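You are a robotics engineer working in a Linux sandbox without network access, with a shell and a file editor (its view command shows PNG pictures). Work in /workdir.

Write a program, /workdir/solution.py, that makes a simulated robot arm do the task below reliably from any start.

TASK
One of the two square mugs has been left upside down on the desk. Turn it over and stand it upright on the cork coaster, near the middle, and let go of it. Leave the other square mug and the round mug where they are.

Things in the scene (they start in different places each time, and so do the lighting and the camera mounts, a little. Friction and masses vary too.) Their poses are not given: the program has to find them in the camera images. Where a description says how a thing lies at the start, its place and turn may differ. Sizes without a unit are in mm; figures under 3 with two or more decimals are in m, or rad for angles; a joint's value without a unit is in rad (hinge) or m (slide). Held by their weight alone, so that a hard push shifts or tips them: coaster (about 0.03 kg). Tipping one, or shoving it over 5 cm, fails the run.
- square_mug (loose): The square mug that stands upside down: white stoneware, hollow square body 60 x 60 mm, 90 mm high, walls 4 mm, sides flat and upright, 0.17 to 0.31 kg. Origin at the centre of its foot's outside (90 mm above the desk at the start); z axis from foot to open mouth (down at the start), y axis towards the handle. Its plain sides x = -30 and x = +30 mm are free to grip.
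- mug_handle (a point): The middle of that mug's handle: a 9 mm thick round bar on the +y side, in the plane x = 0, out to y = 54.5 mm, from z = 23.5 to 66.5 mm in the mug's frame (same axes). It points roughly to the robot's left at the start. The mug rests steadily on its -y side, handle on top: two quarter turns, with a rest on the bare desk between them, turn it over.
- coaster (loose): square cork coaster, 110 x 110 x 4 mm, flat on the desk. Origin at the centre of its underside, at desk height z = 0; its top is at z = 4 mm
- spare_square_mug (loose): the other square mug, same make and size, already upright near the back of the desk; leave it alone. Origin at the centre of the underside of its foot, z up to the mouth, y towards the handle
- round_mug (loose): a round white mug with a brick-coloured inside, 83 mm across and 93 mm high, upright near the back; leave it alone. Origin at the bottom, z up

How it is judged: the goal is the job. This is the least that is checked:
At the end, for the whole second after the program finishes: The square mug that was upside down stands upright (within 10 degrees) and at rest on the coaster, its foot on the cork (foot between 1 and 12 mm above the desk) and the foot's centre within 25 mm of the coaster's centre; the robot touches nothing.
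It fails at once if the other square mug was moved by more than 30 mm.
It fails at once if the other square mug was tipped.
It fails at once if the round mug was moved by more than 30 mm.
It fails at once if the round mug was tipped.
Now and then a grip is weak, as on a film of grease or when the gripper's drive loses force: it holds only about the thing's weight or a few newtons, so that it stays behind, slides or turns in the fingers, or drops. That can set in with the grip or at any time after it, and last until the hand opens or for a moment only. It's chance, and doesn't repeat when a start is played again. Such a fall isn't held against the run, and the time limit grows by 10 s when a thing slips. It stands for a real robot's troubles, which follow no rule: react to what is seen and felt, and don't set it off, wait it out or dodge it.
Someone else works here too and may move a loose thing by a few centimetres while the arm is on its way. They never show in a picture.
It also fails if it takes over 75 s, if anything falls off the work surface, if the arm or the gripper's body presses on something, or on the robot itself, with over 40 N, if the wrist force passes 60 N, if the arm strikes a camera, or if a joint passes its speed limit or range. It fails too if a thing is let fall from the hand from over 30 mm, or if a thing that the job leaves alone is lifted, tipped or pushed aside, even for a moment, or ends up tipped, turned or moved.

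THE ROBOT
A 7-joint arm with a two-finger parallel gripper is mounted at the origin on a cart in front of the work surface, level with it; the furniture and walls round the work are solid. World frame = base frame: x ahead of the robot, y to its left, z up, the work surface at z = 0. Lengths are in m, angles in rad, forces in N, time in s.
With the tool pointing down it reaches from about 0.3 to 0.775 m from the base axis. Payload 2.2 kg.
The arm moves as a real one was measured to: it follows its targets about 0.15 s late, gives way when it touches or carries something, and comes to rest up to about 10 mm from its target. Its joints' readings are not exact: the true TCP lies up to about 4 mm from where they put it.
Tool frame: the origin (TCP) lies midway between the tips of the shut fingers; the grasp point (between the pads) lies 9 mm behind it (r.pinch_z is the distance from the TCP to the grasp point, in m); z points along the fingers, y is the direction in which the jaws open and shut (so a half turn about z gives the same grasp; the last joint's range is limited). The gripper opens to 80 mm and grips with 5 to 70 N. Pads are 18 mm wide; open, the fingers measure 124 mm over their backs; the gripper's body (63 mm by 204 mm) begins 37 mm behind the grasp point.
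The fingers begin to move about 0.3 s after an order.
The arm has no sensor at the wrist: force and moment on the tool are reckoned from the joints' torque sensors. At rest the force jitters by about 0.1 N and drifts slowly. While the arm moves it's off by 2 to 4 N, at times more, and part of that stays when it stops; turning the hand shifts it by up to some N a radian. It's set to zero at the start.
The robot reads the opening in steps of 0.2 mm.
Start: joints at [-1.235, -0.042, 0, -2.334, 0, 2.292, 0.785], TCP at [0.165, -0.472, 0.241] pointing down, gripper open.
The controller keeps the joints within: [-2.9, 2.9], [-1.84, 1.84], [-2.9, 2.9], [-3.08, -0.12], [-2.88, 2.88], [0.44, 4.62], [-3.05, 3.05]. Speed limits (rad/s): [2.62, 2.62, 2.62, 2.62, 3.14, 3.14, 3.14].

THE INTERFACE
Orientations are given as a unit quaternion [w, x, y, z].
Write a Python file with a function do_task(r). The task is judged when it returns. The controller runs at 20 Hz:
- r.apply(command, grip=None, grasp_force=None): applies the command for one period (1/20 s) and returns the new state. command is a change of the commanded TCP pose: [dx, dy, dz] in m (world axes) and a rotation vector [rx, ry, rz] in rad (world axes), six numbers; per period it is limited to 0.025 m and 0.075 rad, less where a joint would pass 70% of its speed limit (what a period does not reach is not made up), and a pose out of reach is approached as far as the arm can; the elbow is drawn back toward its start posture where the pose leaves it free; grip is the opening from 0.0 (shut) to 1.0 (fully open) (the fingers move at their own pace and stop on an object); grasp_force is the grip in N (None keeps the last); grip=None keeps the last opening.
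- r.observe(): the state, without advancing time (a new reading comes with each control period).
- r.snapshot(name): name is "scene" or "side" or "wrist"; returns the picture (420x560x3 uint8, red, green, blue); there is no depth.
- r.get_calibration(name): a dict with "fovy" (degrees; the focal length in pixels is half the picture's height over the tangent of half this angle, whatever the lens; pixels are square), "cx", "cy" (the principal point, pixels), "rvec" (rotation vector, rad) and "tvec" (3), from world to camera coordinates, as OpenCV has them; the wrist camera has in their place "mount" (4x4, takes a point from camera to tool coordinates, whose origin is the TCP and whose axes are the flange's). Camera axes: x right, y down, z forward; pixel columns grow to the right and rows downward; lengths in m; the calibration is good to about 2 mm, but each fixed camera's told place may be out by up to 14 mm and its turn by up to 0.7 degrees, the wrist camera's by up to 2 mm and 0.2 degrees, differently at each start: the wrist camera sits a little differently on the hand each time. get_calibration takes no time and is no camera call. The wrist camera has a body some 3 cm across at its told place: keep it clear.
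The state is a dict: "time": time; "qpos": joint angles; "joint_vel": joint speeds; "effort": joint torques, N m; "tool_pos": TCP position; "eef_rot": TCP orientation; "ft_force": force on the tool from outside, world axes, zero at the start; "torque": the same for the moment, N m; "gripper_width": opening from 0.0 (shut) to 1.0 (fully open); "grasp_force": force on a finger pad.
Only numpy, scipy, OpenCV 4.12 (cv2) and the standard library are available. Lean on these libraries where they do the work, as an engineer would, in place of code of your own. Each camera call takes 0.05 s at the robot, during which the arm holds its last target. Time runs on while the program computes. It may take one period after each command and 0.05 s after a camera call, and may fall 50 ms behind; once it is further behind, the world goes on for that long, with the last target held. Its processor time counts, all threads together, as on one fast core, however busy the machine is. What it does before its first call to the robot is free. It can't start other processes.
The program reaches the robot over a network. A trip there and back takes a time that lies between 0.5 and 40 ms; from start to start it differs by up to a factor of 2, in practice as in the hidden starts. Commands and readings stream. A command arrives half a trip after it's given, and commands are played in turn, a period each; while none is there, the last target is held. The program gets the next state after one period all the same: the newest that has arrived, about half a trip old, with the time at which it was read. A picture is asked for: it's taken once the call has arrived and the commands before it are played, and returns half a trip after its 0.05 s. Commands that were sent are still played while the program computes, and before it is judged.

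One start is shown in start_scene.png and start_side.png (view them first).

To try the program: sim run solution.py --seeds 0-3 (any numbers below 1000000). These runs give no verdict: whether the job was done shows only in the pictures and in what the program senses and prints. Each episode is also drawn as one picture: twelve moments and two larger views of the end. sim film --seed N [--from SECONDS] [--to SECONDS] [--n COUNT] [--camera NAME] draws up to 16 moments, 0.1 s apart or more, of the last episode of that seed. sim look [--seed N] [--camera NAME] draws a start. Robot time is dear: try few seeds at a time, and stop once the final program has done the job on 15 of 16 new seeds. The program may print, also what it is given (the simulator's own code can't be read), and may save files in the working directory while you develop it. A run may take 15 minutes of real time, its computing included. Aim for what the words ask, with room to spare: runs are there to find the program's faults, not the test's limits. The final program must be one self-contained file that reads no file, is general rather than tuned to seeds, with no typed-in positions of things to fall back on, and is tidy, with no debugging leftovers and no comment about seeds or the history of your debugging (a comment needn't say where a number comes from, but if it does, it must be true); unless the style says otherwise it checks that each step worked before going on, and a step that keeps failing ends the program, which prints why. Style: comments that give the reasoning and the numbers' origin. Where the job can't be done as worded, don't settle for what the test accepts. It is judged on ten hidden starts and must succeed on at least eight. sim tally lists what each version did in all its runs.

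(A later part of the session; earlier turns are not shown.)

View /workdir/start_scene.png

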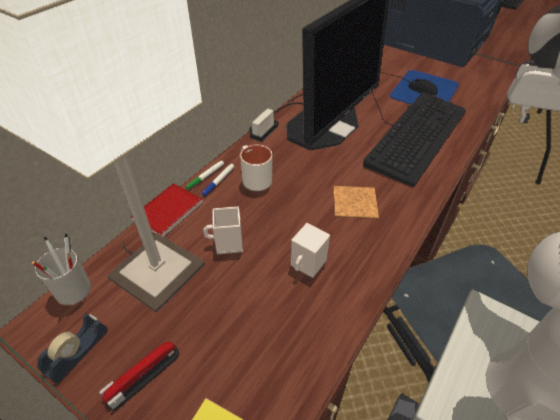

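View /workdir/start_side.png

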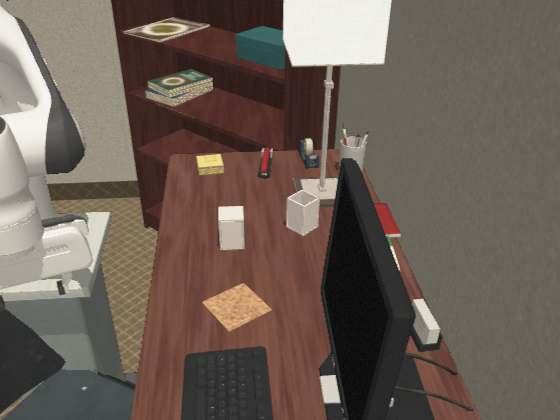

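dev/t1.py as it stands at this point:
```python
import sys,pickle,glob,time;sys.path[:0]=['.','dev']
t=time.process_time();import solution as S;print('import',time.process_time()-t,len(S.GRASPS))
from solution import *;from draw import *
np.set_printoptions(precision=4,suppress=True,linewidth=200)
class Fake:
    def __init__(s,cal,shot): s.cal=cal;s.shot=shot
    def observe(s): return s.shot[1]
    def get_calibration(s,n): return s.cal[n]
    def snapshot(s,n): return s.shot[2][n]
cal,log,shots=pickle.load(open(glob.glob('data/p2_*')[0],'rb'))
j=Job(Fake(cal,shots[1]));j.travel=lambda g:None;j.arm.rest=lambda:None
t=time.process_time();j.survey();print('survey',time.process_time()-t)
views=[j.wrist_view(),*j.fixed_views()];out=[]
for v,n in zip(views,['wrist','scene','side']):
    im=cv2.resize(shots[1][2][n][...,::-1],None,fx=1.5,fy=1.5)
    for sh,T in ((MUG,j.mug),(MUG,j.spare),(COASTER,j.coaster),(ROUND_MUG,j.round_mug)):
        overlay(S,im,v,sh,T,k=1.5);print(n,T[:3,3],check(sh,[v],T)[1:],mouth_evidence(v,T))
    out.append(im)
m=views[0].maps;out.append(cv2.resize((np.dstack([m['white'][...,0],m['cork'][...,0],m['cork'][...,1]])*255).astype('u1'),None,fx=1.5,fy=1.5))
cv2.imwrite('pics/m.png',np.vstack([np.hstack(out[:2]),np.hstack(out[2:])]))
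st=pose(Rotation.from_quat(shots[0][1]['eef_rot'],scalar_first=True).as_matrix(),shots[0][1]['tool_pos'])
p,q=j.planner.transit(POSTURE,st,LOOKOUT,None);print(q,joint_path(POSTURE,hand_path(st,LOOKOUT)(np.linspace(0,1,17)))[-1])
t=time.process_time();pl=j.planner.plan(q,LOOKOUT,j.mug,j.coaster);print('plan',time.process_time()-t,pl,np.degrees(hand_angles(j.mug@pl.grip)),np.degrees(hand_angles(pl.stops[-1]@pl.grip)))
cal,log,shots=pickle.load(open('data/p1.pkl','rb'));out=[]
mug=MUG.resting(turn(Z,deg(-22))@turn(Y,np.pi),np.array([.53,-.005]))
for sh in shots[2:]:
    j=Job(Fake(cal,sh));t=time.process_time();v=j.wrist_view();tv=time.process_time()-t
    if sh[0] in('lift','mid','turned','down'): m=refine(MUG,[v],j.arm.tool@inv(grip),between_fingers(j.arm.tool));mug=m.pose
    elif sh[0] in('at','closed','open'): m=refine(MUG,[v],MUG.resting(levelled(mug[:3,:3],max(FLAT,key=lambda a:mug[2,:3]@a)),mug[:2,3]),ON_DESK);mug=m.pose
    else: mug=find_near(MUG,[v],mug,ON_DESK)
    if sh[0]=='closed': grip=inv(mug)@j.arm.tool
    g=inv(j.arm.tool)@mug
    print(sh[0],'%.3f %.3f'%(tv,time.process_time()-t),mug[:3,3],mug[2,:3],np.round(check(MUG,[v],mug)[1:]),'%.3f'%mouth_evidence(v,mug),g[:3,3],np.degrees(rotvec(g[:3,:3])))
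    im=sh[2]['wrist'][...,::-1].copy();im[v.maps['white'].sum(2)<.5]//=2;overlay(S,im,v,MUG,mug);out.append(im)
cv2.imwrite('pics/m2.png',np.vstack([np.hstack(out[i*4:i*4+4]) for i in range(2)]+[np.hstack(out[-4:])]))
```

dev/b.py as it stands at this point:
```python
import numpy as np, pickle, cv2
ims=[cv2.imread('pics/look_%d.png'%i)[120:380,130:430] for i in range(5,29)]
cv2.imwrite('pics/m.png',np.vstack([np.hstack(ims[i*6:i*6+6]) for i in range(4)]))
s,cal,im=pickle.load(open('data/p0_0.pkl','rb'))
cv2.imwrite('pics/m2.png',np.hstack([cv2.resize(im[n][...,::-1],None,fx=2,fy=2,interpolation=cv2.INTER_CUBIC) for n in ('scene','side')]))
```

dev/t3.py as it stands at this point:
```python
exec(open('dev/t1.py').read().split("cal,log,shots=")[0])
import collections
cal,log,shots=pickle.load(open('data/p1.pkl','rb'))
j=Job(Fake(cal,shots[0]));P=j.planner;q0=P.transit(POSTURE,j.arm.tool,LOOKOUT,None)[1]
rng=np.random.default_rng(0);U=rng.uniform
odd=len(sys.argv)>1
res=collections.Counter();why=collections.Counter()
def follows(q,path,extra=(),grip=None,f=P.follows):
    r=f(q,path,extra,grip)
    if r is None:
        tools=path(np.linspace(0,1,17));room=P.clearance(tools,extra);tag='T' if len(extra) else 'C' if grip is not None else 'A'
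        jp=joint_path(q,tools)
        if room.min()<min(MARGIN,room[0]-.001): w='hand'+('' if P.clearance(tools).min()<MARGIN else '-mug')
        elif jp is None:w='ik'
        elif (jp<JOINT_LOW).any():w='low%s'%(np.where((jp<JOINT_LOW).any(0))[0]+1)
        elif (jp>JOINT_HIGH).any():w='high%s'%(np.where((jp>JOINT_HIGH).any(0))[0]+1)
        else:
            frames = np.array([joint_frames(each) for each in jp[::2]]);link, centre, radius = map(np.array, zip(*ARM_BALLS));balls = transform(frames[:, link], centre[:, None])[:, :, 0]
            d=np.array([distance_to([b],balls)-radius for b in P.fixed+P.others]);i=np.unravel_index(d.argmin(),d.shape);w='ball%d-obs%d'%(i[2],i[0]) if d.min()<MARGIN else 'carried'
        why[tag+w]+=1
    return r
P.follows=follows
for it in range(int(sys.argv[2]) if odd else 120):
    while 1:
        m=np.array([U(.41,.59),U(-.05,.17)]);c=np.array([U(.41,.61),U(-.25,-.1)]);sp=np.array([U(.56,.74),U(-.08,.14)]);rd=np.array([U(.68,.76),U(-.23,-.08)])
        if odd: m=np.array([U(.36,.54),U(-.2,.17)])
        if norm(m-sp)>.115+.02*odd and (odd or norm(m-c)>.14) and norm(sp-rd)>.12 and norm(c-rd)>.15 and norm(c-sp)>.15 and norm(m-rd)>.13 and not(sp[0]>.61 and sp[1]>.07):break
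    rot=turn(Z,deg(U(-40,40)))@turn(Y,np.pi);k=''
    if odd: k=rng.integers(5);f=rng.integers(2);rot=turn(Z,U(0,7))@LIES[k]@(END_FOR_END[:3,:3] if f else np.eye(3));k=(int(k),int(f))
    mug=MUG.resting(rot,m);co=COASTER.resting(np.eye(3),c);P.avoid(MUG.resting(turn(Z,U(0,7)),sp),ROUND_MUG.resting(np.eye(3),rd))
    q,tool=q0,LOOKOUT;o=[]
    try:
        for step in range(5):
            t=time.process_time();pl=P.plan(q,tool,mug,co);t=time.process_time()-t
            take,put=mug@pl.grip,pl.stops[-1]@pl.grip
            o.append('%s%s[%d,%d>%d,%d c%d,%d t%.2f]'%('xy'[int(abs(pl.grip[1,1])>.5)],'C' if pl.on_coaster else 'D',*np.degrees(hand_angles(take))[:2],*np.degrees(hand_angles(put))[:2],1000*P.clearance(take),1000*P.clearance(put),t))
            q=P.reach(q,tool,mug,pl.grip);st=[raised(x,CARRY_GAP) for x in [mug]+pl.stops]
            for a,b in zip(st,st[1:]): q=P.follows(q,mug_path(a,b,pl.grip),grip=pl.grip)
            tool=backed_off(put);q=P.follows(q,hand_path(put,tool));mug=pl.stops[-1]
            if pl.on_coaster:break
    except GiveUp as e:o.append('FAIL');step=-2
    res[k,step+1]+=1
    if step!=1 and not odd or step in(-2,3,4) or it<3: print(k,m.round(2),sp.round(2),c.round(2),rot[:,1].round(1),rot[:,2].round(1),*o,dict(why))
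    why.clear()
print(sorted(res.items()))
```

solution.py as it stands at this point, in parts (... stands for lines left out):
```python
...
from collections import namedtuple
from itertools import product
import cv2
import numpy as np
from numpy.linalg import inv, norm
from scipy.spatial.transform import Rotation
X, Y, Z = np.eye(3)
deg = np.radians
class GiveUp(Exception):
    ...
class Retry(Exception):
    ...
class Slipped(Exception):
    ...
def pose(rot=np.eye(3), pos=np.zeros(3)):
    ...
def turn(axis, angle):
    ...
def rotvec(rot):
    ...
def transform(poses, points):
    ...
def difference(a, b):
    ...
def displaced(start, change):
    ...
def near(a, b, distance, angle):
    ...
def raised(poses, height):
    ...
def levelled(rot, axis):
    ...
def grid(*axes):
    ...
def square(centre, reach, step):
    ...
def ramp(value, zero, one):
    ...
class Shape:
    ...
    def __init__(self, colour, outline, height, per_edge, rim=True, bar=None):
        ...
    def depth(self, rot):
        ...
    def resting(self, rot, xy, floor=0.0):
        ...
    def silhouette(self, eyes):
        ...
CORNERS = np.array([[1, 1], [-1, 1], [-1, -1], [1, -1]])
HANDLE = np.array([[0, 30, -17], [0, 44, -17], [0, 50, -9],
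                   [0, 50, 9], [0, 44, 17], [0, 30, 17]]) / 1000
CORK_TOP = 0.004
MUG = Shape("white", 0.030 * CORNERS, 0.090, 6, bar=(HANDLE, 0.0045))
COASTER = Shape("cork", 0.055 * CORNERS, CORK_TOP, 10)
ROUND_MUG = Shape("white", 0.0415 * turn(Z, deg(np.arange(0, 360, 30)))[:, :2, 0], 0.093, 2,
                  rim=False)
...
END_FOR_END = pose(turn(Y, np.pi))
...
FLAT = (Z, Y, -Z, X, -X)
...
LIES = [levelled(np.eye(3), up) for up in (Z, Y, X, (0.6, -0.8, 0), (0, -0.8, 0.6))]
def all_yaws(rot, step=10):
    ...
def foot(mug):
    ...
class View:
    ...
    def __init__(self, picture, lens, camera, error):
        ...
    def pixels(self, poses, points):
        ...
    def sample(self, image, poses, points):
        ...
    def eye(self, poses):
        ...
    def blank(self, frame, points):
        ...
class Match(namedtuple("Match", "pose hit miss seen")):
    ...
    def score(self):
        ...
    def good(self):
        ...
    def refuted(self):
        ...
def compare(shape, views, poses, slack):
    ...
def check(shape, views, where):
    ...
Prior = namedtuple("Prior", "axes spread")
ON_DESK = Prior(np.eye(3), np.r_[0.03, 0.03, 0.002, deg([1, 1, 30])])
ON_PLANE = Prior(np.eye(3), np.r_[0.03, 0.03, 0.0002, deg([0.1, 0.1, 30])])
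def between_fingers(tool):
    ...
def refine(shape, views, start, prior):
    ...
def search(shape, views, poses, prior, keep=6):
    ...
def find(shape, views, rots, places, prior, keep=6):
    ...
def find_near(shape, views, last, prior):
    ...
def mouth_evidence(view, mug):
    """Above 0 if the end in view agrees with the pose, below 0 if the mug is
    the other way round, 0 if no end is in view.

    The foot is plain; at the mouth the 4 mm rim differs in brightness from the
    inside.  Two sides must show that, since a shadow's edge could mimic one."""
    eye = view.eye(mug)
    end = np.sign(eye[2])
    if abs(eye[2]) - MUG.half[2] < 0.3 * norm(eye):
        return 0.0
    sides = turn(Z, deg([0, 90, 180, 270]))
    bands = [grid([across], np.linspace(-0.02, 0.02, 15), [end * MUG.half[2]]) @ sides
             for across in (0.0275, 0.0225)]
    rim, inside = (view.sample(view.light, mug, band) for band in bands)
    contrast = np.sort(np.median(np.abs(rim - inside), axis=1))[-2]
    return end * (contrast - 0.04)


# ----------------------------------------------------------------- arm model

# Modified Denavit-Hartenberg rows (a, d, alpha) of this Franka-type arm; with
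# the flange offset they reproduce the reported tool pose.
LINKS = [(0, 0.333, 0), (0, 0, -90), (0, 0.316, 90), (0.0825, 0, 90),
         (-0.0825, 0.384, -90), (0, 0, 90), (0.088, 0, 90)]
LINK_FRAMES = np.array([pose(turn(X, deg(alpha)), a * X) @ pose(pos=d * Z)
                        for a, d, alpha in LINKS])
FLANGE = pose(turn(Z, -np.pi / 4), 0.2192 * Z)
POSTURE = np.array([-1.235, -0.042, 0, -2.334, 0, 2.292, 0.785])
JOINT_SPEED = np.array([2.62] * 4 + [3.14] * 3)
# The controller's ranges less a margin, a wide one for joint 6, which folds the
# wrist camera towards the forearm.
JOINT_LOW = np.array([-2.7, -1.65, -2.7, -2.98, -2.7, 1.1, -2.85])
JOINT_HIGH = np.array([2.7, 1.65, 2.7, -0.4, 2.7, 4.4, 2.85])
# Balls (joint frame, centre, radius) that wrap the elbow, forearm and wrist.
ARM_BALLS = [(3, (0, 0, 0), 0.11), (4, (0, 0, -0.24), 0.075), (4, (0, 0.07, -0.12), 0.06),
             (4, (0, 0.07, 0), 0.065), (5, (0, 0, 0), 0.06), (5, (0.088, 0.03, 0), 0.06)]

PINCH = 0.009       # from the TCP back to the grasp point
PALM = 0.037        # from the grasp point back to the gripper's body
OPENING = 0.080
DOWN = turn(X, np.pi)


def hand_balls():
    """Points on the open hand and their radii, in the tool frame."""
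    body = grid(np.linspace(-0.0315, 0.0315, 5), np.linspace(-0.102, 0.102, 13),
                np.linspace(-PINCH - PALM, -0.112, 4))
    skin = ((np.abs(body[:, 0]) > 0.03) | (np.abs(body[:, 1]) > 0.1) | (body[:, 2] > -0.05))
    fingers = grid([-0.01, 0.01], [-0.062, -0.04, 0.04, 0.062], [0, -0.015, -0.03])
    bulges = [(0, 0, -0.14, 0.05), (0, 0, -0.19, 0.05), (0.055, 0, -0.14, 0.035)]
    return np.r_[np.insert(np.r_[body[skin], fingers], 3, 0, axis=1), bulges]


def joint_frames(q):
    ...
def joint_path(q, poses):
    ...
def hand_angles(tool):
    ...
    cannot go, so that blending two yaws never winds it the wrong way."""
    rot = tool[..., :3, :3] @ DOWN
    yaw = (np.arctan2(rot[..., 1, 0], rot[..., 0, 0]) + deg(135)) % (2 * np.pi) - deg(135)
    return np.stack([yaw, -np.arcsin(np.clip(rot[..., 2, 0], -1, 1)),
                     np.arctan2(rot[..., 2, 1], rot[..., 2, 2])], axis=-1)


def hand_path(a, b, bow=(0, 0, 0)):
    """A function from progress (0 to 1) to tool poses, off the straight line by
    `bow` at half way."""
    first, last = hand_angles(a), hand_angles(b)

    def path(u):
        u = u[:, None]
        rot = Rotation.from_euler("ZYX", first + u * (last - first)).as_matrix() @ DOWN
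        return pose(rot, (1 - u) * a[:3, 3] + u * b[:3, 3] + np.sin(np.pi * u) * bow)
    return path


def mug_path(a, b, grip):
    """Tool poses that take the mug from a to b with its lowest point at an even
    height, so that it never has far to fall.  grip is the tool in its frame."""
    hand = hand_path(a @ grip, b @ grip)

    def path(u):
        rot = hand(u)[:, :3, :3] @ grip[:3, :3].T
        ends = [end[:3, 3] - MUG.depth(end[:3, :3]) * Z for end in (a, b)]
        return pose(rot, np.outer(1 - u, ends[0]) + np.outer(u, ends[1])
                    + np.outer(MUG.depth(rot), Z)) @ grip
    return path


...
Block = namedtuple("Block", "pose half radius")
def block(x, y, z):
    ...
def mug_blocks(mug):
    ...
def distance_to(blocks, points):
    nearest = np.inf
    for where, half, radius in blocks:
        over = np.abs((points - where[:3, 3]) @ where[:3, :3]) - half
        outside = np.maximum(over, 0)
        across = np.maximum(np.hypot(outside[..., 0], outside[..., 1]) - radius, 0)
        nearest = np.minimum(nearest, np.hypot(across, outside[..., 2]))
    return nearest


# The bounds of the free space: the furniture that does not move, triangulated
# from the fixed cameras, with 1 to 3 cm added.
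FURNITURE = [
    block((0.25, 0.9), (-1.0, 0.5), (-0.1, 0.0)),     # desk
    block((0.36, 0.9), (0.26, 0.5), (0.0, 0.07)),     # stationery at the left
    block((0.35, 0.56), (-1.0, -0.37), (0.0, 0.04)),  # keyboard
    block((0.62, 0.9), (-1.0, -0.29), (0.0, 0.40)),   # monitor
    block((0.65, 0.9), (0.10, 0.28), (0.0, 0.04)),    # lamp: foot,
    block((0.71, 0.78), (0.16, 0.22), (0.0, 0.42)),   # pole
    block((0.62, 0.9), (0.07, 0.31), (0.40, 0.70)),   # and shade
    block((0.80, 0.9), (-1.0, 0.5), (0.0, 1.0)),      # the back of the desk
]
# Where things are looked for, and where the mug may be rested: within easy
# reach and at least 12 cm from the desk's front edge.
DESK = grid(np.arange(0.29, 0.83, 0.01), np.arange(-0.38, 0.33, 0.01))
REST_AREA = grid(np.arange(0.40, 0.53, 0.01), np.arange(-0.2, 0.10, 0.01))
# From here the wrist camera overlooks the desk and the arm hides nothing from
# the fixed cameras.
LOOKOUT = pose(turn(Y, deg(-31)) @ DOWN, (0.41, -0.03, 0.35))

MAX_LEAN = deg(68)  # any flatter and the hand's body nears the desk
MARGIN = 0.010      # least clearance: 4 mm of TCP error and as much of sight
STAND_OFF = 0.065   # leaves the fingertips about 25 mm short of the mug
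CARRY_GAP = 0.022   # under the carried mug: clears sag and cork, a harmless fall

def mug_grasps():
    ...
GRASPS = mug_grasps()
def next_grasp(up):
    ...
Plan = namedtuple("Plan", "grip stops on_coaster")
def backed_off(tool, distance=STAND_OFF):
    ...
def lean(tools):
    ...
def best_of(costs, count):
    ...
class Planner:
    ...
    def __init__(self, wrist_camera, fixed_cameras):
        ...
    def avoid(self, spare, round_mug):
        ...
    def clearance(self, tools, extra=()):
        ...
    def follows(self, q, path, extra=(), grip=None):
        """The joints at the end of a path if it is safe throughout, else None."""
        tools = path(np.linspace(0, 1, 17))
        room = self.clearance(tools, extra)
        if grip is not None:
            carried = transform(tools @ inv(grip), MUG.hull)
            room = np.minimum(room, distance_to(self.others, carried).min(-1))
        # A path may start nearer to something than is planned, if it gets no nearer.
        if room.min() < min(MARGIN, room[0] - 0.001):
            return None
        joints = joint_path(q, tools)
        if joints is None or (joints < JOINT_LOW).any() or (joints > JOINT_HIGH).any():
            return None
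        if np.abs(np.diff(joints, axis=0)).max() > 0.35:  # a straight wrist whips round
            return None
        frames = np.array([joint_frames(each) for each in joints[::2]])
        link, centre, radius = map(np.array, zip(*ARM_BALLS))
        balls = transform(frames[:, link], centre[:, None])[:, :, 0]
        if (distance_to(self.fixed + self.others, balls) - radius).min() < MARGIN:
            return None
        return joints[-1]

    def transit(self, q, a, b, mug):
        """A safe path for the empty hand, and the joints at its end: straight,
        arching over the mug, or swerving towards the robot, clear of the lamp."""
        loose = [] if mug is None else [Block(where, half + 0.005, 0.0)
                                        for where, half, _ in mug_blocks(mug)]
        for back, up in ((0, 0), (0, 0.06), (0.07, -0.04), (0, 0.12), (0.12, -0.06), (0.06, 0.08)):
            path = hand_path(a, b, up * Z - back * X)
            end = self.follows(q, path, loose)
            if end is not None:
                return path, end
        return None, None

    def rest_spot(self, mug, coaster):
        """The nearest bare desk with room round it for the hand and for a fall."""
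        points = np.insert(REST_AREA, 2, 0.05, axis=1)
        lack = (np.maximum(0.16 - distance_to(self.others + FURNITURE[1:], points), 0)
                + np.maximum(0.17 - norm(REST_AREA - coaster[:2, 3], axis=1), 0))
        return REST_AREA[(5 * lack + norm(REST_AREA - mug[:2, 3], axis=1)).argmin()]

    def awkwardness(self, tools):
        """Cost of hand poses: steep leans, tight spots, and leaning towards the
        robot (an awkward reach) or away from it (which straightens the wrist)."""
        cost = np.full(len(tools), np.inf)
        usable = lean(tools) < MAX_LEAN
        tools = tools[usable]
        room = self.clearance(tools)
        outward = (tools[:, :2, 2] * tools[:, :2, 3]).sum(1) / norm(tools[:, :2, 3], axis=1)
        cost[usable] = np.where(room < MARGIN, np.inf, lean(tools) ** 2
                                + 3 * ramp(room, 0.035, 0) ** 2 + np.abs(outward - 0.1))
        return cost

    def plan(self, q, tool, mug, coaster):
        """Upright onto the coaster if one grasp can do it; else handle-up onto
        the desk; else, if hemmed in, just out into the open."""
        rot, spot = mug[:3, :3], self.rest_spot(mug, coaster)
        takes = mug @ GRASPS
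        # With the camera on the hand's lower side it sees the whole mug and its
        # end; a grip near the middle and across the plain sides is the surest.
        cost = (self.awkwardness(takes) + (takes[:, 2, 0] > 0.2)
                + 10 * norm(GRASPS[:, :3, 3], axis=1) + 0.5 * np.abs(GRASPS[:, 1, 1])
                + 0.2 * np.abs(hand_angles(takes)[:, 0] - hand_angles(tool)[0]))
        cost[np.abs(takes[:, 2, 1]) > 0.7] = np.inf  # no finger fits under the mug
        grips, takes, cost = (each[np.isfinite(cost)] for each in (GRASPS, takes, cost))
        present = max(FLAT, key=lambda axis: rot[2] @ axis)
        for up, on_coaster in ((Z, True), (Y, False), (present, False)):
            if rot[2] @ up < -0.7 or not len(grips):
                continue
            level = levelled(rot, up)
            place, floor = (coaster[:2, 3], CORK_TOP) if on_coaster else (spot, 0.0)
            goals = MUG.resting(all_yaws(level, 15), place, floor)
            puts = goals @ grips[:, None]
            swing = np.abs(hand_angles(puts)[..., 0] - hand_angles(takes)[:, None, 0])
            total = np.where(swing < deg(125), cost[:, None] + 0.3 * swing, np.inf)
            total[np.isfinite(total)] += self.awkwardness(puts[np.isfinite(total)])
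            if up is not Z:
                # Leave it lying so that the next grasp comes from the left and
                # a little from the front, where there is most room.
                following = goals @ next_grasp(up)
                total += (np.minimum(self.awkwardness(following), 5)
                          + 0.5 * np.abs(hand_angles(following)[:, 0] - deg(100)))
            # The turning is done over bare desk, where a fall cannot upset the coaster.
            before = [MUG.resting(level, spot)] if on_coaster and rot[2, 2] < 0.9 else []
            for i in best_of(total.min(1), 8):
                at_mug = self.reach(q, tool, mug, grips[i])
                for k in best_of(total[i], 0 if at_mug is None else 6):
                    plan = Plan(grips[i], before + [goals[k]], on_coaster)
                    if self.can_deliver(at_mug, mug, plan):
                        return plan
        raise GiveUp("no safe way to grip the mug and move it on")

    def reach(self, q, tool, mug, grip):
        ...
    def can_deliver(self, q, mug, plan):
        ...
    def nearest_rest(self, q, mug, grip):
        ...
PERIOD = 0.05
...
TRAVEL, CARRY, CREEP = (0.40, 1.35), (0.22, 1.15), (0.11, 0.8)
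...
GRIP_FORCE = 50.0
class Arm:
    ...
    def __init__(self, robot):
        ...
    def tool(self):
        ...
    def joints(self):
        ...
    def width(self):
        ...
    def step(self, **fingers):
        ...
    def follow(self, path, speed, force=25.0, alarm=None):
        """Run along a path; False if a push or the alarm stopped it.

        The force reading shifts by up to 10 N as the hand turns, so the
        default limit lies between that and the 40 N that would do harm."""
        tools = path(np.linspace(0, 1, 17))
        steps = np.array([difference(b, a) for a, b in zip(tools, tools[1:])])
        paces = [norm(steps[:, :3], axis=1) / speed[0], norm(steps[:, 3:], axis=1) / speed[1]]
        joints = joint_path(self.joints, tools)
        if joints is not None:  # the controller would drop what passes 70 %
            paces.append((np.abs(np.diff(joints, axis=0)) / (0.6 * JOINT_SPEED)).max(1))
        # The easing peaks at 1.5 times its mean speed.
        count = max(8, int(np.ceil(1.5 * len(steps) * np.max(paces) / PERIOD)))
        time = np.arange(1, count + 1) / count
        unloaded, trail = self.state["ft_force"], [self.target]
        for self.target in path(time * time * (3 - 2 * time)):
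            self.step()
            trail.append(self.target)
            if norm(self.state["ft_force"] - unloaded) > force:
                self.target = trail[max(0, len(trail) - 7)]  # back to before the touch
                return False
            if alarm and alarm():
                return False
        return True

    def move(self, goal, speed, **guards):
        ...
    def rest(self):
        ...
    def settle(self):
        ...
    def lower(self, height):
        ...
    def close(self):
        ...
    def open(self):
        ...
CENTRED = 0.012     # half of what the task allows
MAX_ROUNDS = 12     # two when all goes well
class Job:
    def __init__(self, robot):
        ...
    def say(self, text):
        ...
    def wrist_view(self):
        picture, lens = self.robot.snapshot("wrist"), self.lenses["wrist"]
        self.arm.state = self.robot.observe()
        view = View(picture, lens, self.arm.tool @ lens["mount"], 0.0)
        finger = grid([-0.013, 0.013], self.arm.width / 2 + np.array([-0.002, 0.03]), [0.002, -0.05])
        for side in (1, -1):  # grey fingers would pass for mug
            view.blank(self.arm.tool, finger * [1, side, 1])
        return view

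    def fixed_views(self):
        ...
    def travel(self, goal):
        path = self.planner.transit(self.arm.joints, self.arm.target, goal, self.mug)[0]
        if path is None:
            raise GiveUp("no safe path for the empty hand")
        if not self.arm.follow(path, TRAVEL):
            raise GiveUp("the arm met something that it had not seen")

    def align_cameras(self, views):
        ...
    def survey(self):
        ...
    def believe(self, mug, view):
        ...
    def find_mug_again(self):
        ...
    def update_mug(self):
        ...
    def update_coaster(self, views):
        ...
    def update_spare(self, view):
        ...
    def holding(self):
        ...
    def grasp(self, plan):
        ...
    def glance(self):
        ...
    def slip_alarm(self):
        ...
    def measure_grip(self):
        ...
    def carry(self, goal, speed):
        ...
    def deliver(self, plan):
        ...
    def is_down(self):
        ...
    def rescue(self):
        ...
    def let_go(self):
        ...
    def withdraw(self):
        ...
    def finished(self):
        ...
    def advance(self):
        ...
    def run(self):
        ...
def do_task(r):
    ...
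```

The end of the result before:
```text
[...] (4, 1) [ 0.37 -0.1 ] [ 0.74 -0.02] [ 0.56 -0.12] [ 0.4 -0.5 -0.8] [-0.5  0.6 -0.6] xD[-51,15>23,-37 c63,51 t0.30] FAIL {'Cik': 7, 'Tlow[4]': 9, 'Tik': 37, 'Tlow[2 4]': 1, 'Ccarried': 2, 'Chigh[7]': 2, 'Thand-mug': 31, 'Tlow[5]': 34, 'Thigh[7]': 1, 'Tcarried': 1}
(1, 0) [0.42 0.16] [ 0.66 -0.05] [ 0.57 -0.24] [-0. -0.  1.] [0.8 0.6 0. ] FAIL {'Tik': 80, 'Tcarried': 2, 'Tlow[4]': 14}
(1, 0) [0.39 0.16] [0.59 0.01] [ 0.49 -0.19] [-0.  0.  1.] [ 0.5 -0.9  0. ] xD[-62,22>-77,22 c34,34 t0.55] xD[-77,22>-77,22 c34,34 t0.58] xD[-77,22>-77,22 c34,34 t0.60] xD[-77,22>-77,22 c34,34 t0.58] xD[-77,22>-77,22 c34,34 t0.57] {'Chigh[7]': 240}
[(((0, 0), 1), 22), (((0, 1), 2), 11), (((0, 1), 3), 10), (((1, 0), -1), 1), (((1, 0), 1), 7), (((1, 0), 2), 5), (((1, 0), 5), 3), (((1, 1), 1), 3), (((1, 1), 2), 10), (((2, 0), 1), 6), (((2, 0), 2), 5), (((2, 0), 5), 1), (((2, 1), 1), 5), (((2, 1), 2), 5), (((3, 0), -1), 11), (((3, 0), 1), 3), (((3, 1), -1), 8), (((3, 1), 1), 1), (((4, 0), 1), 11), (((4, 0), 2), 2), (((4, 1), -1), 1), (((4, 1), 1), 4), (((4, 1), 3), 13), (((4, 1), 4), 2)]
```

```bash
cd /workdir; for s in $(seq 34 69); do sim look --seed $s >/dev/null; done; cat > dev/t5.py <<'E'
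exec(open('dev/t1.py').read().split("cal,log,shots=")[0])
s,cal,im=pickle.load(open('data/p0_0.pkl','rb'));L=cal['scene'];f=210/np.tan(deg(L['fovy']/2));K=np.array([[f,0,L['cx']],[0,f,L['cy']],[0,0,1]])
C0=inv(pose(cv2.Rodrigues(L['rvec'])[0],L['tvec']));v0=View(im['scene'],L,C0,0)
sift=cv2.SIFT_create(contrastThreshold=.005);g=lambda i:cv2.createCLAHE(3).apply(cv2.resize(cv2.cvtColor(i,cv2.COLOR_RGB2GRAY),None,fx=2,fy=2))
k0,d0=sift.detectAndCompute(g(im['scene']),None);p0=(np.array([k.pt for k in k0])+.5)/2-.5
d=np.c_[(p0-K[:2,2])/f,np.ones(len(p0))]@C0[:3,:3].T;W=C0[:3,3]+d*(-C0[2,3]/d[:,2:]);ok=(W[:,0]>.28)&(W[:,0]<.88)&(W[:,1]<.48)&(W[:,1]>-.9);W=W[ok];d0=d0[ok]
rows=[];orth=[]
G=grid(np.arange(.9,.25,-.001),np.arange(.5,-.5,-.001),[0]).reshape(650,1000,3)
for i in range(5,65):
    I=cv2.imread('pics/look_%d.png'%i)[...,::-1].copy();k,dd=sift.detectAndCompute(g(I),None)
    m=[a for a,b in cv2.BFMatcher().knnMatch(d0,dd,2) if a.distance<.8*b.distance]
    okk,rv,tv,inl=cv2.solvePnPRansac(W[[a.queryIdx for a in m]],(np.array([k[a.trainIdx].pt for a in m])+.5)/2-.5,K,None,L['rvec'].copy(),L['tvec'].copy(),True,500,1.2)
    v=View(I,L,inv(pose(cv2.Rodrigues(rv)[0],tv.ravel())),0)
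    orth.append(v.sample(I,np.eye(4),G))
    co=find(COASTER,[v],all_yaws(np.eye(3))[:9],DESK,ON_PLANE,3);pl=DESK[(DESK[:,0]<.76)&(DESK[:,1]<.25)];ms=[]
    for _ in range(2):
        x=find(MUG,[v],all_yaws(np.eye(3)),pl,ON_DESK)
        if x is None:break
        ms.append(x);pl=pl[norm(pl-x[:2,3],axis=1)>.06]
    rd=find(ROUND_MUG,[v],np.eye(3)[None],pl,ON_PLANE)
    if co is None or len(ms)<2 or rd is None: print(i,len(inl),'miss',co is None,len(ms),rd is None);continue
    ms.sort(key=lambda m:m[0,3]);yaw=(np.degrees(np.arctan2(ms[0][1,1],ms[0][0,1]))+45)%90+45
    rows.append([i+5,*ms[0][:2,3],yaw,*ms[1][:2,3],*co[:2,3],*rd[:2,3],norm(ms[0][:2,3]-ms[1][:2,3]),norm(ms[0][:2,3]-co[:2,3])])
rows=np.array(rows);np.set_printoptions(precision=3);print(rows);print(rows.min(0),rows.max(0),sep='\n');np.save('data/layouts.npy',rows)
o=np.array(orth).astype('f');red=(o[...,0]>2.5*o[...,1]+10).any(0);yel=(o[...,1]>1.7*o[...,2]+20).any(0)&(G[...,1]>.1)
M=np.median(o,0).astype('u1');M[red]=(255,0,0);M[yel]=(255,255,0)
for y in np.arange(-.4,.5,.1):cv2.line(M,(int((.5-y)*1000),0),(int((.5-y)*1000),650),(0,255,0));cv2.putText(M,'%.1f'%y,(int((.5-y)*1000),12),0,.5,(255,255,255))
for x in np.arange(.3,.9,.1):cv2.line(M,(0,int((.9-x)*1000)),(1000,int((.9-x)*1000)),(0,255,0));cv2.putText(M,'%.1f'%x,(0,int((.9-x)*1000)),0,.5,(255,255,255))
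cv2.imwrite('pics/m.png',M[...,::-1])
E
python3 dev/t5.py
```

View /workdir/pics/m.png

```text
import 0.8414854270000001 260
19 114 miss False 2 True
21 93 miss False 2 True
22 158 miss False 2 True
[[ 10.      0.462   0.066  73.101   0.585   0.165   0.424  -0.227   0.723  -0.132   0.157   0.295]
 [ 11.      0.445  -0.044  56.774   0.691  -0.03    0.527  -0.265   0.71   -0.15    0.247   0.236]
 [ 12.      0.546   0.036 132.447   0.712   0.023   0.521  -0.212   0.686  -0.13    0.166   0.25 ]
 [ 13.      0.618   0.045  74.507   0.721   0.043   0.537  -0.29    0.725  -0.202   0.103   0.345]
 [ 14.      0.511  -0.041  85.31    0.668   0.04    0.576  -0.268   0.715  -0.172   0.177   0.236]
 [ 15.      0.484   0.148  81.403   0.664   0.048   0.536  -0.296   0.71   -0.142   0.206   0.447]
 [ 16.      0.409  -0.106  57.452   0.668  -0.009   0.374  -0.287   0.687  -0.159   0.277   0.185]
 [ 17.      0.517  -0.064  85.183   0.715  -0.006   0.513  -0.27    0.701  -0.153   0.206   0.206]
 [ 18.      0.533   0.064  65.687   0.689  -0.001   0.401  -0.216   0.736  -0.161   0.169   0.31 ]
 [ 19.      0.536   0.043  67.708   0.726  -0.002   0.456  -0.224   0.739  -0.185   0.195   0.278]
 [ 20.      0.469  -0.101  69.925   0.683   0.018   0.48   -0.283   0.697  -0.193   0.245   0.182]
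 [ 21.      0.478  -0.114 123.27    0.683   0.021   0.458  -0.268   0.739  -0.166   0.246   0.155]
 [ 22.      0.448   0.036  85.804   0.557   0.094   0.531  -0.178   0.706  -0.201   0.123   0.23 ]
 [ 23.      0.501   0.092  87.621   0.684   0.006   0.507  -0.145   0.733  -0.198   0.202   0.237]
 [ 25.      0.49   -0.04   68.172   0.652   0.009   0.446  -0.217   0.716  -0.174   0.169   0.182]
 [ 28.      0.433   0.067 131.775   0.676   0.014   0.479  -0.257   0.743  -0.203   0.249   0.327]
 [ 29.      0.482  -0.016  76.636   0.673   0.005   0.553  -0.248   0.731  -0.159   0.191   0.243]
 [ 30.      0.43   -0.018  62.226   0.694   0.007   0.447  -0.259   0.76   -0.167   0.266   0.242]
 [ 31.      0.53   -0.028  97.235   0.591   0.116   0.525  -0.197   0.717  -0.139   0.156   0.169]
 [ 32.      0.559  -0.079 127.526   0.725  -0.02    0.396  -0.235   0.722  -0.17    0.176   0.226]
 [ 33.      0.577  -0.045  80.901   0.719   0.019   0.411  -0.174   0.706  -0.121   0.156   0.21 ]
 [ 34.      0.484   0.066  67.325   0.667   0.036   0.44   -0.191   0.713  -0.18    0.185   0.261]
 [ 35.      0.429   0.024  56.874   0.577   0.147   0.48   -0.234   0.747  -0.174   0.192   0.263]
 [ 36.      0.523  -0.071  67.497   0.661   0.001   0.403  -0.247   0.71   -0.128   0.156   0.213]
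 [ 37.      0.471   0.133 101.465   0.675  -0.048   0.517  -0.267   0.734  -0.145   0.272   0.403]
 [ 38.      0.502  -0.116  48.858   0.684  -0.034   0.522  -0.27    0.758  -0.176   0.2     0.155]
 [ 39.      0.461   0.062  86.511   0.721   0.046   0.536  -0.208   0.698  -0.14    0.261   0.281]
 [ 40.      0.499  -0.012  51.318   0.688   0.006   0.446  -0.252   0.72   -0.216   0.19    0.245]
 [ 41.      0.577  -0.049  90.339   0.701   0.025   0.46   -0.167   0.685  -0.118   0.145   0.165]
 [ 42.      0.588   0.05   69.019   0.721   0.013   0.471  -0.137   0.728  -0.177   0.138   0.22 ]
 [ 43.      0.572  -0.07   94.473   0.71    0.037   0.432  -0.252   0.711  -0.135   0.175   0.23 ]
 [ 44.      0.576  -0.087  88.94    0.693  -0.023   0.52   -0.215   0.729  -0.185   0.133   0.14 ]
 [ 45.      0.445  -0.093  52.682   0.702  -0.016   0.575  -0.247   0.74   -0.168   0.268   0.201]
 [ 46.      0.499  -0.061  82.087   0.706   0.033   0.396  -0.214   0.747  -0.166   0.227   0.184]
 [ 47.      0.455  -0.028  48.362   0.718  -0.033   0.484  -0.201   0.745  -0.15    0.263   0.175]
 [ 48.      0.461  -0.026  81.143   0.695  -0.043   0.569  -0.287   0.735  -0.156   0.235   0.282]
 [ 49.      0.489   0.093  91.45    0.676  -0.014   0.541  -0.275   0.734  -0.155   0.215   0.371]
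 [ 50.      0.485  -0.005  90.124   0.69    0.015   0.434  -0.156   0.711  -0.158   0.206   0.16 ]
 [ 51.      0.436  -0.134 119.37    0.695   0.02    0.401  -0.272   0.701  -0.18    0.301   0.142]
 [ 52.      0.464   0.064  66.087   0.693  -0.003   0.493  -0.25    0.719  -0.165   0.238   0.315]
 [ 53.      0.518   0.021  99.916   0.713   0.01    0.545  -0.259   0.711  -0.199   0.195   0.281]
 [ 54.      0.567   0.1    72.767   0.69    0.014   0.507  -0.199   0.712  -0.145   0.15    0.305]
 [ 55.      0.519   0.058  49.224   0.712   0.009   0.418  -0.151   0.687  -0.165   0.199   0.233]
 [ 56.      0.467  -0.134  72.702   0.698   0.012   0.519  -0.282   0.744  -0.211   0.274   0.156]
 [ 57.      0.599   0.008  70.259   0.72    0.031   0.539  -0.207   0.725  -0.132   0.123   0.224]
 [ 58.      0.502  -0.061 125.96    0.67    0.019   0.597  -0.19    0.721  -0.123   0.186   0.16 ]
 [ 59.      0.45    0.024  45.213   0.657   0.024   0.534  -0.248   0.738  -0.192   0.206   0.285]
 [ 60.      0.579  -0.16   79.567   0.714   0.022   0.414  -0.271   0.729  -0.199   0.227   0.198]
 [ 61.      0.514  -0.055  85.109   0.664   0.035   0.395  -0.265   0.712  -0.176   0.175   0.24 ]
 [ 62.      0.512   0.006  47.675   0.696   0.006   0.556  -0.223   0.694  -0.202   0.185   0.233]
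 [ 63.      0.484   0.124  92.879   0.716   0.024   0.433  -0.239   0.724  -0.162   0.253   0.367]
 [ 64.      0.586  -0.119  71.76    0.728  -0.034   0.382  -0.279   0.744  -0.143   0.166   0.259]
 [ 65.      0.472   0.111  55.387   0.659  -0.056   0.495  -0.178   0.666  -0.064   0.25    0.29 ]
 [ 66.      0.519  -0.081  71.842   0.722  -0.      0.396  -0.215   0.737  -0.155   0.218   0.182]
 [ 67.      0.5    -0.138  58.465   0.665  -0.008   0.483  -0.286   0.754  -0.195   0.211   0.149]
 [ 68.      0.432   0.038  64.212   0.684  -0.049   0.467  -0.282   0.711  -0.165   0.267   0.322]
 [ 69.      0.532   0.091  75.873   0.676   0.007   0.452  -0.258   0.685  -0.001   0.166   0.358]]
[10.     0.409 -0.16  45.213  0.557 -0.056  0.374 -0.296  0.666 -0.216  0.103  0.14 ]
[ 69.      0.618   0.148 132.447   0.728   0.165   0.597  -0.137   0.76   -0.001   0.301   0.447]
```

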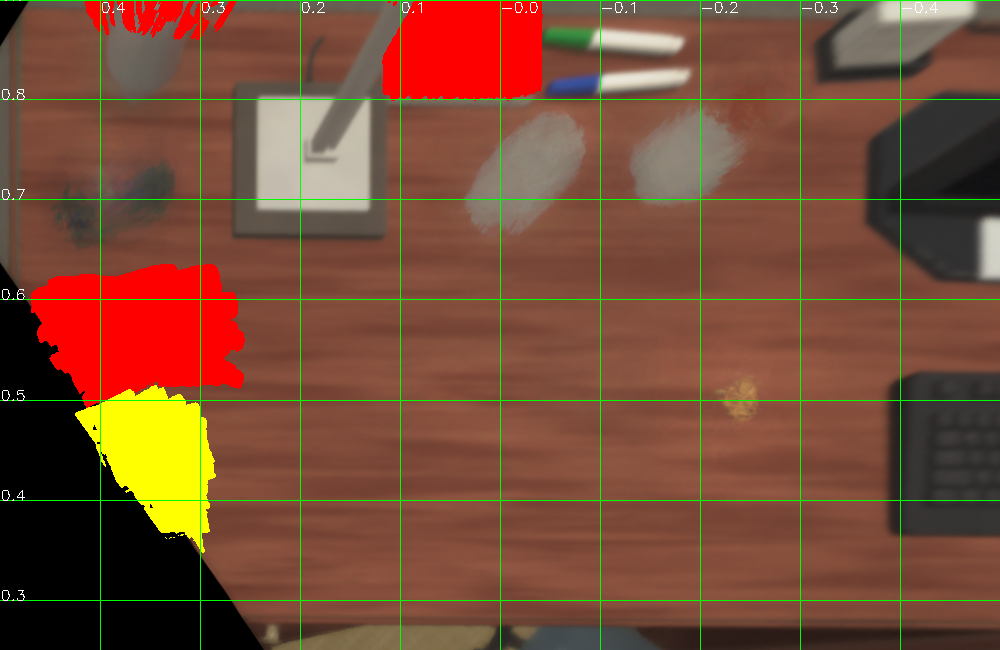

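```bash
cd /workdir; python3 - <<'E'
s=open('solution.py').read()
def rep(a,b):
    global s
    assert s.count(a)==1,a
    s=s.replace(a,b)
rep("""    block((0.36, 0.9), (0.26, 0.5), (0.0, 0.07)),     # stationery at the left
""","""    block((0.34, 0.52), (0.28, 0.5), (0.0, 0.045)),   # stationery at the left,
    block((0.50, 0.9), (0.25, 0.5), (0.0, 0.07)),     # wherever it lies
""")
rep("""# The bounds of the free space: the furniture that does not move, triangulated
# from the fixed cameras, with 1 to 3 cm added.""","""# The bounds of the free space: the desk's furnishings, measured in the fixed
# cameras' pictures, with 1 to 3 cm added.""")
rep("np.arange(-0.2, 0.10, 0.01))","np.arange(-0.15, 0.07, 0.01))")
rep("LOOKOUT = pose(turn(Y, deg(-31)) @ DOWN, (0.41, -0.03, 0.35))","LOOKOUT = pose(turn(Y, deg(-31)) @ DOWN, (0.37, -0.06, 0.39))")
rep("""    bulges = [(0, 0, -0.14, 0.05), (0, 0, -0.19, 0.05), (0.055, 0, -0.14, 0.035)]""","""    bulges = [(0, 0, -0.14, 0.05), (0, 0, -0.19, 0.05), (0, 0, -0.25, 0.055),
              (0.055, 0, -0.14, 0.035)]""")
rep("""(5, (0, 0, 0), 0.06), (5, (0.088, 0.03, 0), 0.06)]""","""(5, (0, 0, 0), 0.06)]""")
rep('''def mug_path(a, b, grip):''','''def waypoints(path):
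    """Poses along a path, about 3 cm or 0.1 rad apart at most."""
    a, b = path(np.array([0.0, 1.0]))
    size = max(norm(a[:3, 3] - b[:3, 3]) / 0.02, norm(hand_angles(a) - hand_angles(b)) / 0.1)
    return path(np.linspace(0, 1, 7 + int(size)))


def mug_path(a, b, grip):''')
rep('''def hand_path(a, b, bow=(0, 0, 0)):
    """A function from progress (0 to 1) to tool poses, off the straight line by
    `bow` at half way."""''','''def hand_path(a, b, arch=0.0):
    """A function from progress (0 to 1) to tool poses, arching up on the way."""''')
rep("+ np.sin(np.pi * u) * bow)","+ arch * np.sin(np.pi * u) * Z)")
rep("""        tools = path(np.linspace(0, 1, 17))
        room =""","""        tools = waypoints(path)
        room =""")
rep("""        tools = path(np.linspace(0, 1, 17))
        steps =""","""        tools = waypoints(path)
        steps =""")
a=s.index("    def transit(");b=s.index("    def rest_spot")
s=s[:a]+'''    def transit(self, q, a, b, mug):
        """Safe paths for the empty hand, and the joints at their end: straight,
        arching over the mug, or by a point nearer the robot, under the lamp."""
        loose = [] if mug is None else [Block(where, half + 0.004, 0.0)
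                                        for where, half, _ in mug_blocks(mug)]
        routes = [[hand_path(a, b, arch)] for arch in (0.0, 0.05, 0.11)]
        for shift, arch in ((-0.11 * X + 0.02 * Z, 0.0), (-0.11 * X + 0.06 * Z, 0.06), (0.08 * Z, 0.08)):
            via = pose(pos=shift) @ b
            routes.append([hand_path(a, via, arch), hand_path(via, b)])
        for route in routes:
            end = q
            for path in route:
                end = None if end is None else self.follows(end, path, loose)
            if end is not None:
                return route, end
        return None, None

'''+s[b:]
a=s.index("    def awkwardness(");b=s.index("    def plan(")
s=s[:a]+'''    def awkwardness(self, tools):
        """Cost of hand poses: steep leans, tight spots, leaning towards the robot
        (an awkward reach) or away from it (which straightens the wrist), and
        yaws that take joint 7 far from the middle of its range."""
        cost = np.full(len(tools), np.inf)
        usable = lean(tools) < MAX_LEAN
        tools = tools[usable]
        room = np.minimum(self.clearance(tools), self.clearance(backed_off(tools)))
        radial = tools[:, :2, 3] / norm(tools[:, :2, 3], axis=1, keepdims=True)
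        outward = (tools[:, :2, 2] * radial).sum(1)
        twist = hand_angles(tools)[:, 0] - np.arctan2(radial[:, 1], radial[:, 0]) - POSTURE[6]
        cost[usable] = np.where(room < MARGIN, np.inf, lean(tools) ** 2
                                + 3 * ramp(room, 0.035, 0) ** 2 + np.abs(outward - 0.1)
                                + 4 * ramp(np.abs(twist), deg(90), deg(170)))
        return cost

'''+s[b:]
rep("np.where(swing < deg(125), cost","np.where(swing < deg(150), cost")
rep("+ 0.5 * np.abs(hand_angles(following)[:, 0] - deg(100)))","+ 1.5 * np.abs(hand_angles(following)[:, 0] - deg(100)))")
rep("best_of(total.min(1), 8)","best_of(total.min(1), 12)")
rep("else 6):","else 8):")
rep("""        path = self.planner.transit(self.arm.joints, self.arm.target, goal, self.mug)[0]
        if path is None:
            raise GiveUp("no safe path for the empty hand")
        if not self.arm.follow(path, TRAVEL):""","""        route = self.planner.transit(self.arm.joints, self.arm.target, goal, self.mug)[0]
        if route is None:
            raise GiveUp("no safe path for the empty hand")
        if not all(self.arm.follow(path, TRAVEL) for path in route):""")
rep("""        finger = grid([-0.013, 0.013], self.arm.width / 2 + np.array([-0.002, 0.03]), [0.002, -0.05])
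""","""        finger = FINGER + self.arm.width / 2 * Y
""")
rep("""DOWN = turn(X, np.pi)
""","""DOWN = turn(X, np.pi)
# The corners of a shut finger, a little oversize: tip, knuckle and root.
FINGER = np.r_[grid([-0.011, 0.011], [-0.002, 0.014], [0.002]),
               grid([-0.013, 0.013], [-0.002, 0.026], [-0.025, -0.05])]
""")
open('solution.py','w').write(s)
s=open('dev/t3.py').read()
rep("    rot=turn(Z,deg(U(-40,40)))@turn(Y,np.pi);k=''","""    rot=turn(Z,deg(U(-45,45)))@turn(Y,np.pi);k=''
    row=LAY[it%len(LAY)];sp=row[4:6];c=row[6:8];rd=row[8:10]
    if not odd:
        m=row[1:3]+(U(-.025,.025,2) if it>=len(LAY) else 0)
        if it<len(LAY): rot=turn(Z,deg(row[3]-90))@turn(Y,np.pi)
    if norm(m-sp)<.1 or odd and norm(m-sp)<.14: continue""")
rep("odd=len","LAY=np.load('data/layouts.npy')[:-1];odd=len")
rep("else 120","else 168");rep("tools=path(np.linspace(0,1,17))","tools=waypoints(path)")
rep("        else:\n            frames","        elif np.abs(np.diff(jp,axis=0)).max()>.35:w='whip'\n        else:\n            frames")
rep("m=np.array([U(.36,.54),U(-.2,.17)])","m=np.array([U(.37,.55),U(-.25,.12)])")
open('dev/t3.py','w').write(s)
E
python3 dev/t3.py & python3 dev/t3.py odd 200 | grep -v '^(3' > /tmp/odd; wait; cat /tmp/odd
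```

```text
import 0.5992723369999999 260
 [0.46 0.07] [0.58 0.16] [ 0.42 -0.23] [0.3 1.  0. ] [ 0. -0. -1.] xD[73,29>103,-59 c28,31 t0.12] xC[103,37>58,-52 c30,40 t0.12] {}
 [ 0.45 -0.04] [ 0.69 -0.03] [ 0.53 -0.27] [0.5 0.8 0. ] [ 0. -0. -1.] xD[56,45>101,-45 c46,33 t0.15] xC[101,45>41,-45 c30,30 t0.09] {}
 [0.55 0.04] [0.71 0.02] [ 0.52 -0.21] [-0.7  0.7  0. ] [ 0.  0. -1.] xD[132,52>102,-37 c30,33 t0.11] xC[102,37>27,-52 c33,43 t0.11] {'Chand': 2}
 [0.62 0.05] [0.72 0.04] [ 0.54 -0.29] [0.3 1.  0. ] [ 0. -0. -1.] xD[74,-7>104,-7 c10,54 t0.20] xD[104,52>104,-37 c30,33 t0.10] xC[104,37>44,-52 c33,30 t0.08] {}
 [0.45 0.04] [0.56 0.09] [ 0.53 -0.18] [0.1 1.  0. ] [ 0. -0. -1.] yD[-4,-7>10,-7 c34,66 t0.24] xD[100,45>100,-44 c45,33 t0.15] xC[100,37>55,-52 c33,34 t0.11] {}
 [ 0.58 -0.04] [0.72 0.02] [ 0.41 -0.17] [0.2 1.  0. ] [ 0. -0. -1.] yD[-9,-7>5,-7 c39,66 t0.13] xD[95,52>95,-37 c30,27 t0.10] xC[95,37>65,-52 c33,51 t0.07] {}
 [ 0.58 -0.05] [0.7  0.03] [ 0.46 -0.17] [-0.  1.  0.] [ 0.  0. -1.] yD[0,7>15,7 c36,66 t0.08] xD[105,52>105,-37 c30,33 t0.11] xC[105,37>60,-52 c33,51 t0.08] {'Thand-mug': 2}
 [0.59 0.05] [0.72 0.01] [ 0.47 -0.14] [0.4 0.9 0. ] [ 0. -0. -1.] xD[69,-7>99,-7 c21,64 t0.19] xD[99,45>99,-44 c46,33 t0.10] xC[99,37>69,-52 c33,51 t0.07] {}
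 [ 0.58 -0.09] [ 0.69 -0.02] [ 0.52 -0.22] [0. 1. 0.] [ 0. -0. -1.] yD[-1,-7>13,-7 c42,66 t0.17] xD[103,45>88,-45 c46,33 t0.10] xC[88,37>58,-52 c33,26 t0.08] {}
 [0.57 0.1 ] [0.69 0.01] [ 0.51 -0.2 ] [0.3 1.  0. ] [ 0. -0. -1.] yD[-17,-7>12,-7 c46,66 t0.13] xD[102,45>102,-45 c42,33 t0.13] xC[102,45>57,-45 c30,42 t0.09] {}
 [0.6  0.01] [0.72 0.03] [ 0.54 -0.21] [0.3 0.9 0. ] [ 0. -0. -1.] xD[70,-7>100,-7 c25,64 t0.18] xD[100,52>100,-37 c30,33 t0.12] xC[100,37>40,-52 c33,35 t0.09] {}
 [0.62 0.04] [0.72 0.04] [ 0.54 -0.29] [-0.2  1.   0. ] [ 0.  0. -1.] yD[11,-15>11,-14 c30,63 t0.09] xD[101,52>101,-37 c30,33 t0.17] xC[101,45>41,-45 c30,31 t0.10] {'Thand-mug': 2, 'Thand': 4}
 [0.56 0.03] [ 0.73 -0.  ] [ 0.46 -0.22] [0.5 0.9 0. ] [ 0. -0. -1.] xD[63,-7>93,-7 c30,54 t0.40] xD[93,45>93,-45 c46,33 t0.11] xC[93,37>63,-52 c33,44 t0.12] {'Thand': 6}
 [ 0.59 -0.04] [0.72 0.02] [ 0.41 -0.17] [0.7 0.7 0. ] [ 0. -0. -1.] yD[-44,-7>15,-7 c26,66 t0.24] xD[105,52>105,-37 c30,28 t0.16] xC[105,37>60,-52 c33,51 t0.13] {}
 [0.61 0.02] [0.72 0.01] [ 0.47 -0.14] [0.6 0.8 0. ] [ 0. -0. -1.] xD[53,-7>98,-7 c17,64 t0.29] xD[98,45>98,-45 c46,33 t0.14] xC[98,37>68,-52 c33,51 t0.08] {}
 [ 0.58 -0.07] [ 0.69 -0.02] [ 0.52 -0.22] [0.6 0.8 0. ] [ 0. -0. -1.] xD[52,0>97,0 c32,62 t0.31] xD[97,45>97,-45 c46,33 t0.11] xC[97,37>52,-52 c33,36 t0.08] {'Thand': 6}
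 [ 0.58 -0.17] [0.71 0.02] [ 0.41 -0.27] [0.7 0.8 0. ] [ 0. -0. -1.] xD[49,0>94,0 c21,60 t0.23] xD[94,45>79,-45 c46,33 t0.10] xC[79,45>49,-45 c30,30 t0.08] {}
 [ 0.54 -0.07] [0.66 0.  ] [ 0.4  -0.25] [0.1 1.  0. ] [ 0. -0. -1.] xD[84,-7>99,-7 c28,64 t0.31] xD[99,45>99,-44 c46,33 t0.16] xC[99,45>54,-45 c30,32 t0.12] {}
 [0.58 0.12] [0.69 0.01] [ 0.51 -0.2 ] [0.3 1.  0. ] [ 0. -0. -1.] yD[-15,-15>14,-15 c36,63 t0.08] xD[104,45>104,-45 c45,33 t0.10] xC[104,45>59,-45 c30,41 t0.08] {}
 [ 0.6  -0.01] [0.72 0.03] [ 0.54 -0.21] [-0.1  1.   0. ] [ 0.  0. -1.] yD[4,-7>4,-7 c38,66 t0.17] xD[94,45>94,-45 c46,31 t0.14] xC[94,45>34,-45 c30,40 t0.07] {'Thand': 6}
 [ 0.6  -0.17] [0.71 0.02] [ 0.41 -0.27] [0.7 0.8 0. ] [ 0. -0. -1.] yD[-41,7>3,7 c42,66 t0.10] xD[93,45>78,-45 c46,33 t0.13] xC[78,45>48,-45 c30,30 t0.08] {}
[(('', 2), 149), (('', 3), 18)]
import 0.685125646 260
(0, 0) [ 0.42 -0.09] [0.58 0.16] [ 0.42 -0.23] [ 1. -0.  0.] [0. 0. 1.] xC[-1,-7>-1,-7 c54,58 t0.67] {}
(1, 1) [ 0.48 -0.12] [ 0.69 -0.03] [ 0.53 -0.27] [-0. -0.  1.] [-1. -0. -0.] xD[1,22>-58,22 c26,34 t0.91] xC[121,52>46,-37 c16,29 t0.71] {'Tlow[4]': 48, 'Cik': 5, 'Tik': 9, 'Twhip': 3, 'Chand': 44, 'Thand-mug': 6}
(1, 1) [ 0.44 -0.25] [0.68 0.02] [ 0.48 -0.28] [-0.  0.  1.] [-0.8  0.6 -0. ] xD[-34,-22>-19,-22 c34,34 t1.19] xD[-19,-22>-34,-22 c34,34 t0.62] FAIL {'Tlow[4]': 101, 'Chand': 17, 'Tlow[5]': 9, 'Tlow[4 5]': 23, 'Tik': 145, 'Twhip': 18, 'Chigh[7]': 10, 'Tlow[1 4 5]': 11, 'Thigh[7]': 37, 'Cwhip': 4, 'Thand-mug': 9, 'Ahigh[7]': 2}
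(4, 1) [ 0.51 -0.11] [0.66 0.02] [ 0.53 -0.25] [-0.3 -0.5 -0.8] [ 0.4  0.7 -0.6] xD[58,-8>-76,45 c65,45 t0.16] yD[13,-7>13,-7 c66,66 t2.67] xD[103,45>88,-44 c46,33 t0.14] xC[88,45>43,-45 c30,30 t0.11] {'Thand': 126}
(4, 1) [0.51 0.02] [0.68 0.02] [ 0.48 -0.28] [-0.1 -0.6 -0.8] [ 0.1  0.8 -0.6] xD[82,-8>-67,45 c37,39 t0.25] xD[112,0>97,0 c52,52 t1.91] xD[97,45>97,-45 c46,33 t0.11] xC[97,45>52,-45 c30,30 t0.12] {'Chigh[5]': 3, 'Thand-mug': 27, 'Tball3-obs7': 5, 'Thand': 48}
(4, 1) [ 0.5  -0.18] [ 0.7  -0.04] [ 0.57 -0.29] [-0.5  0.3 -0.8] [ 0.7 -0.3 -0.6] xD[-25,-8>-85,45 c65,46 t0.15] xD[94,-7>94,-7 c54,54 t2.14] xD[94,52>94,-37 c30,33 t0.10] xC[94,45>19,-45 c30,33 t0.08] {'Thand': 114, 'Thand-mug': 2}
[(((0, 0), 1), 18), (((0, 1), 2), 25), (((0, 1), 3), 5), (((1, 0), 1), 15), (((1, 0), 2), 6), (((1, 1), -1), 1), (((1, 1), 1), 15), (((1, 1), 2), 3), (((1, 1), 3), 1), (((2, 0), 1), 16), (((2, 0), 2), 7), (((2, 0), 3), 1), (((2, 1), 1), 11), (((2, 1), 2), 8), (((3, 0), -1), 15), (((3, 0), 1), 6), (((3, 1), -1), 8), (((3, 1), 1), 1), (((4, 0), 1), 18), (((4, 0), 2), 1), (((4, 1), 1), 6), (((4, 1), 3), 6), (((4, 1), 4), 3)]
```

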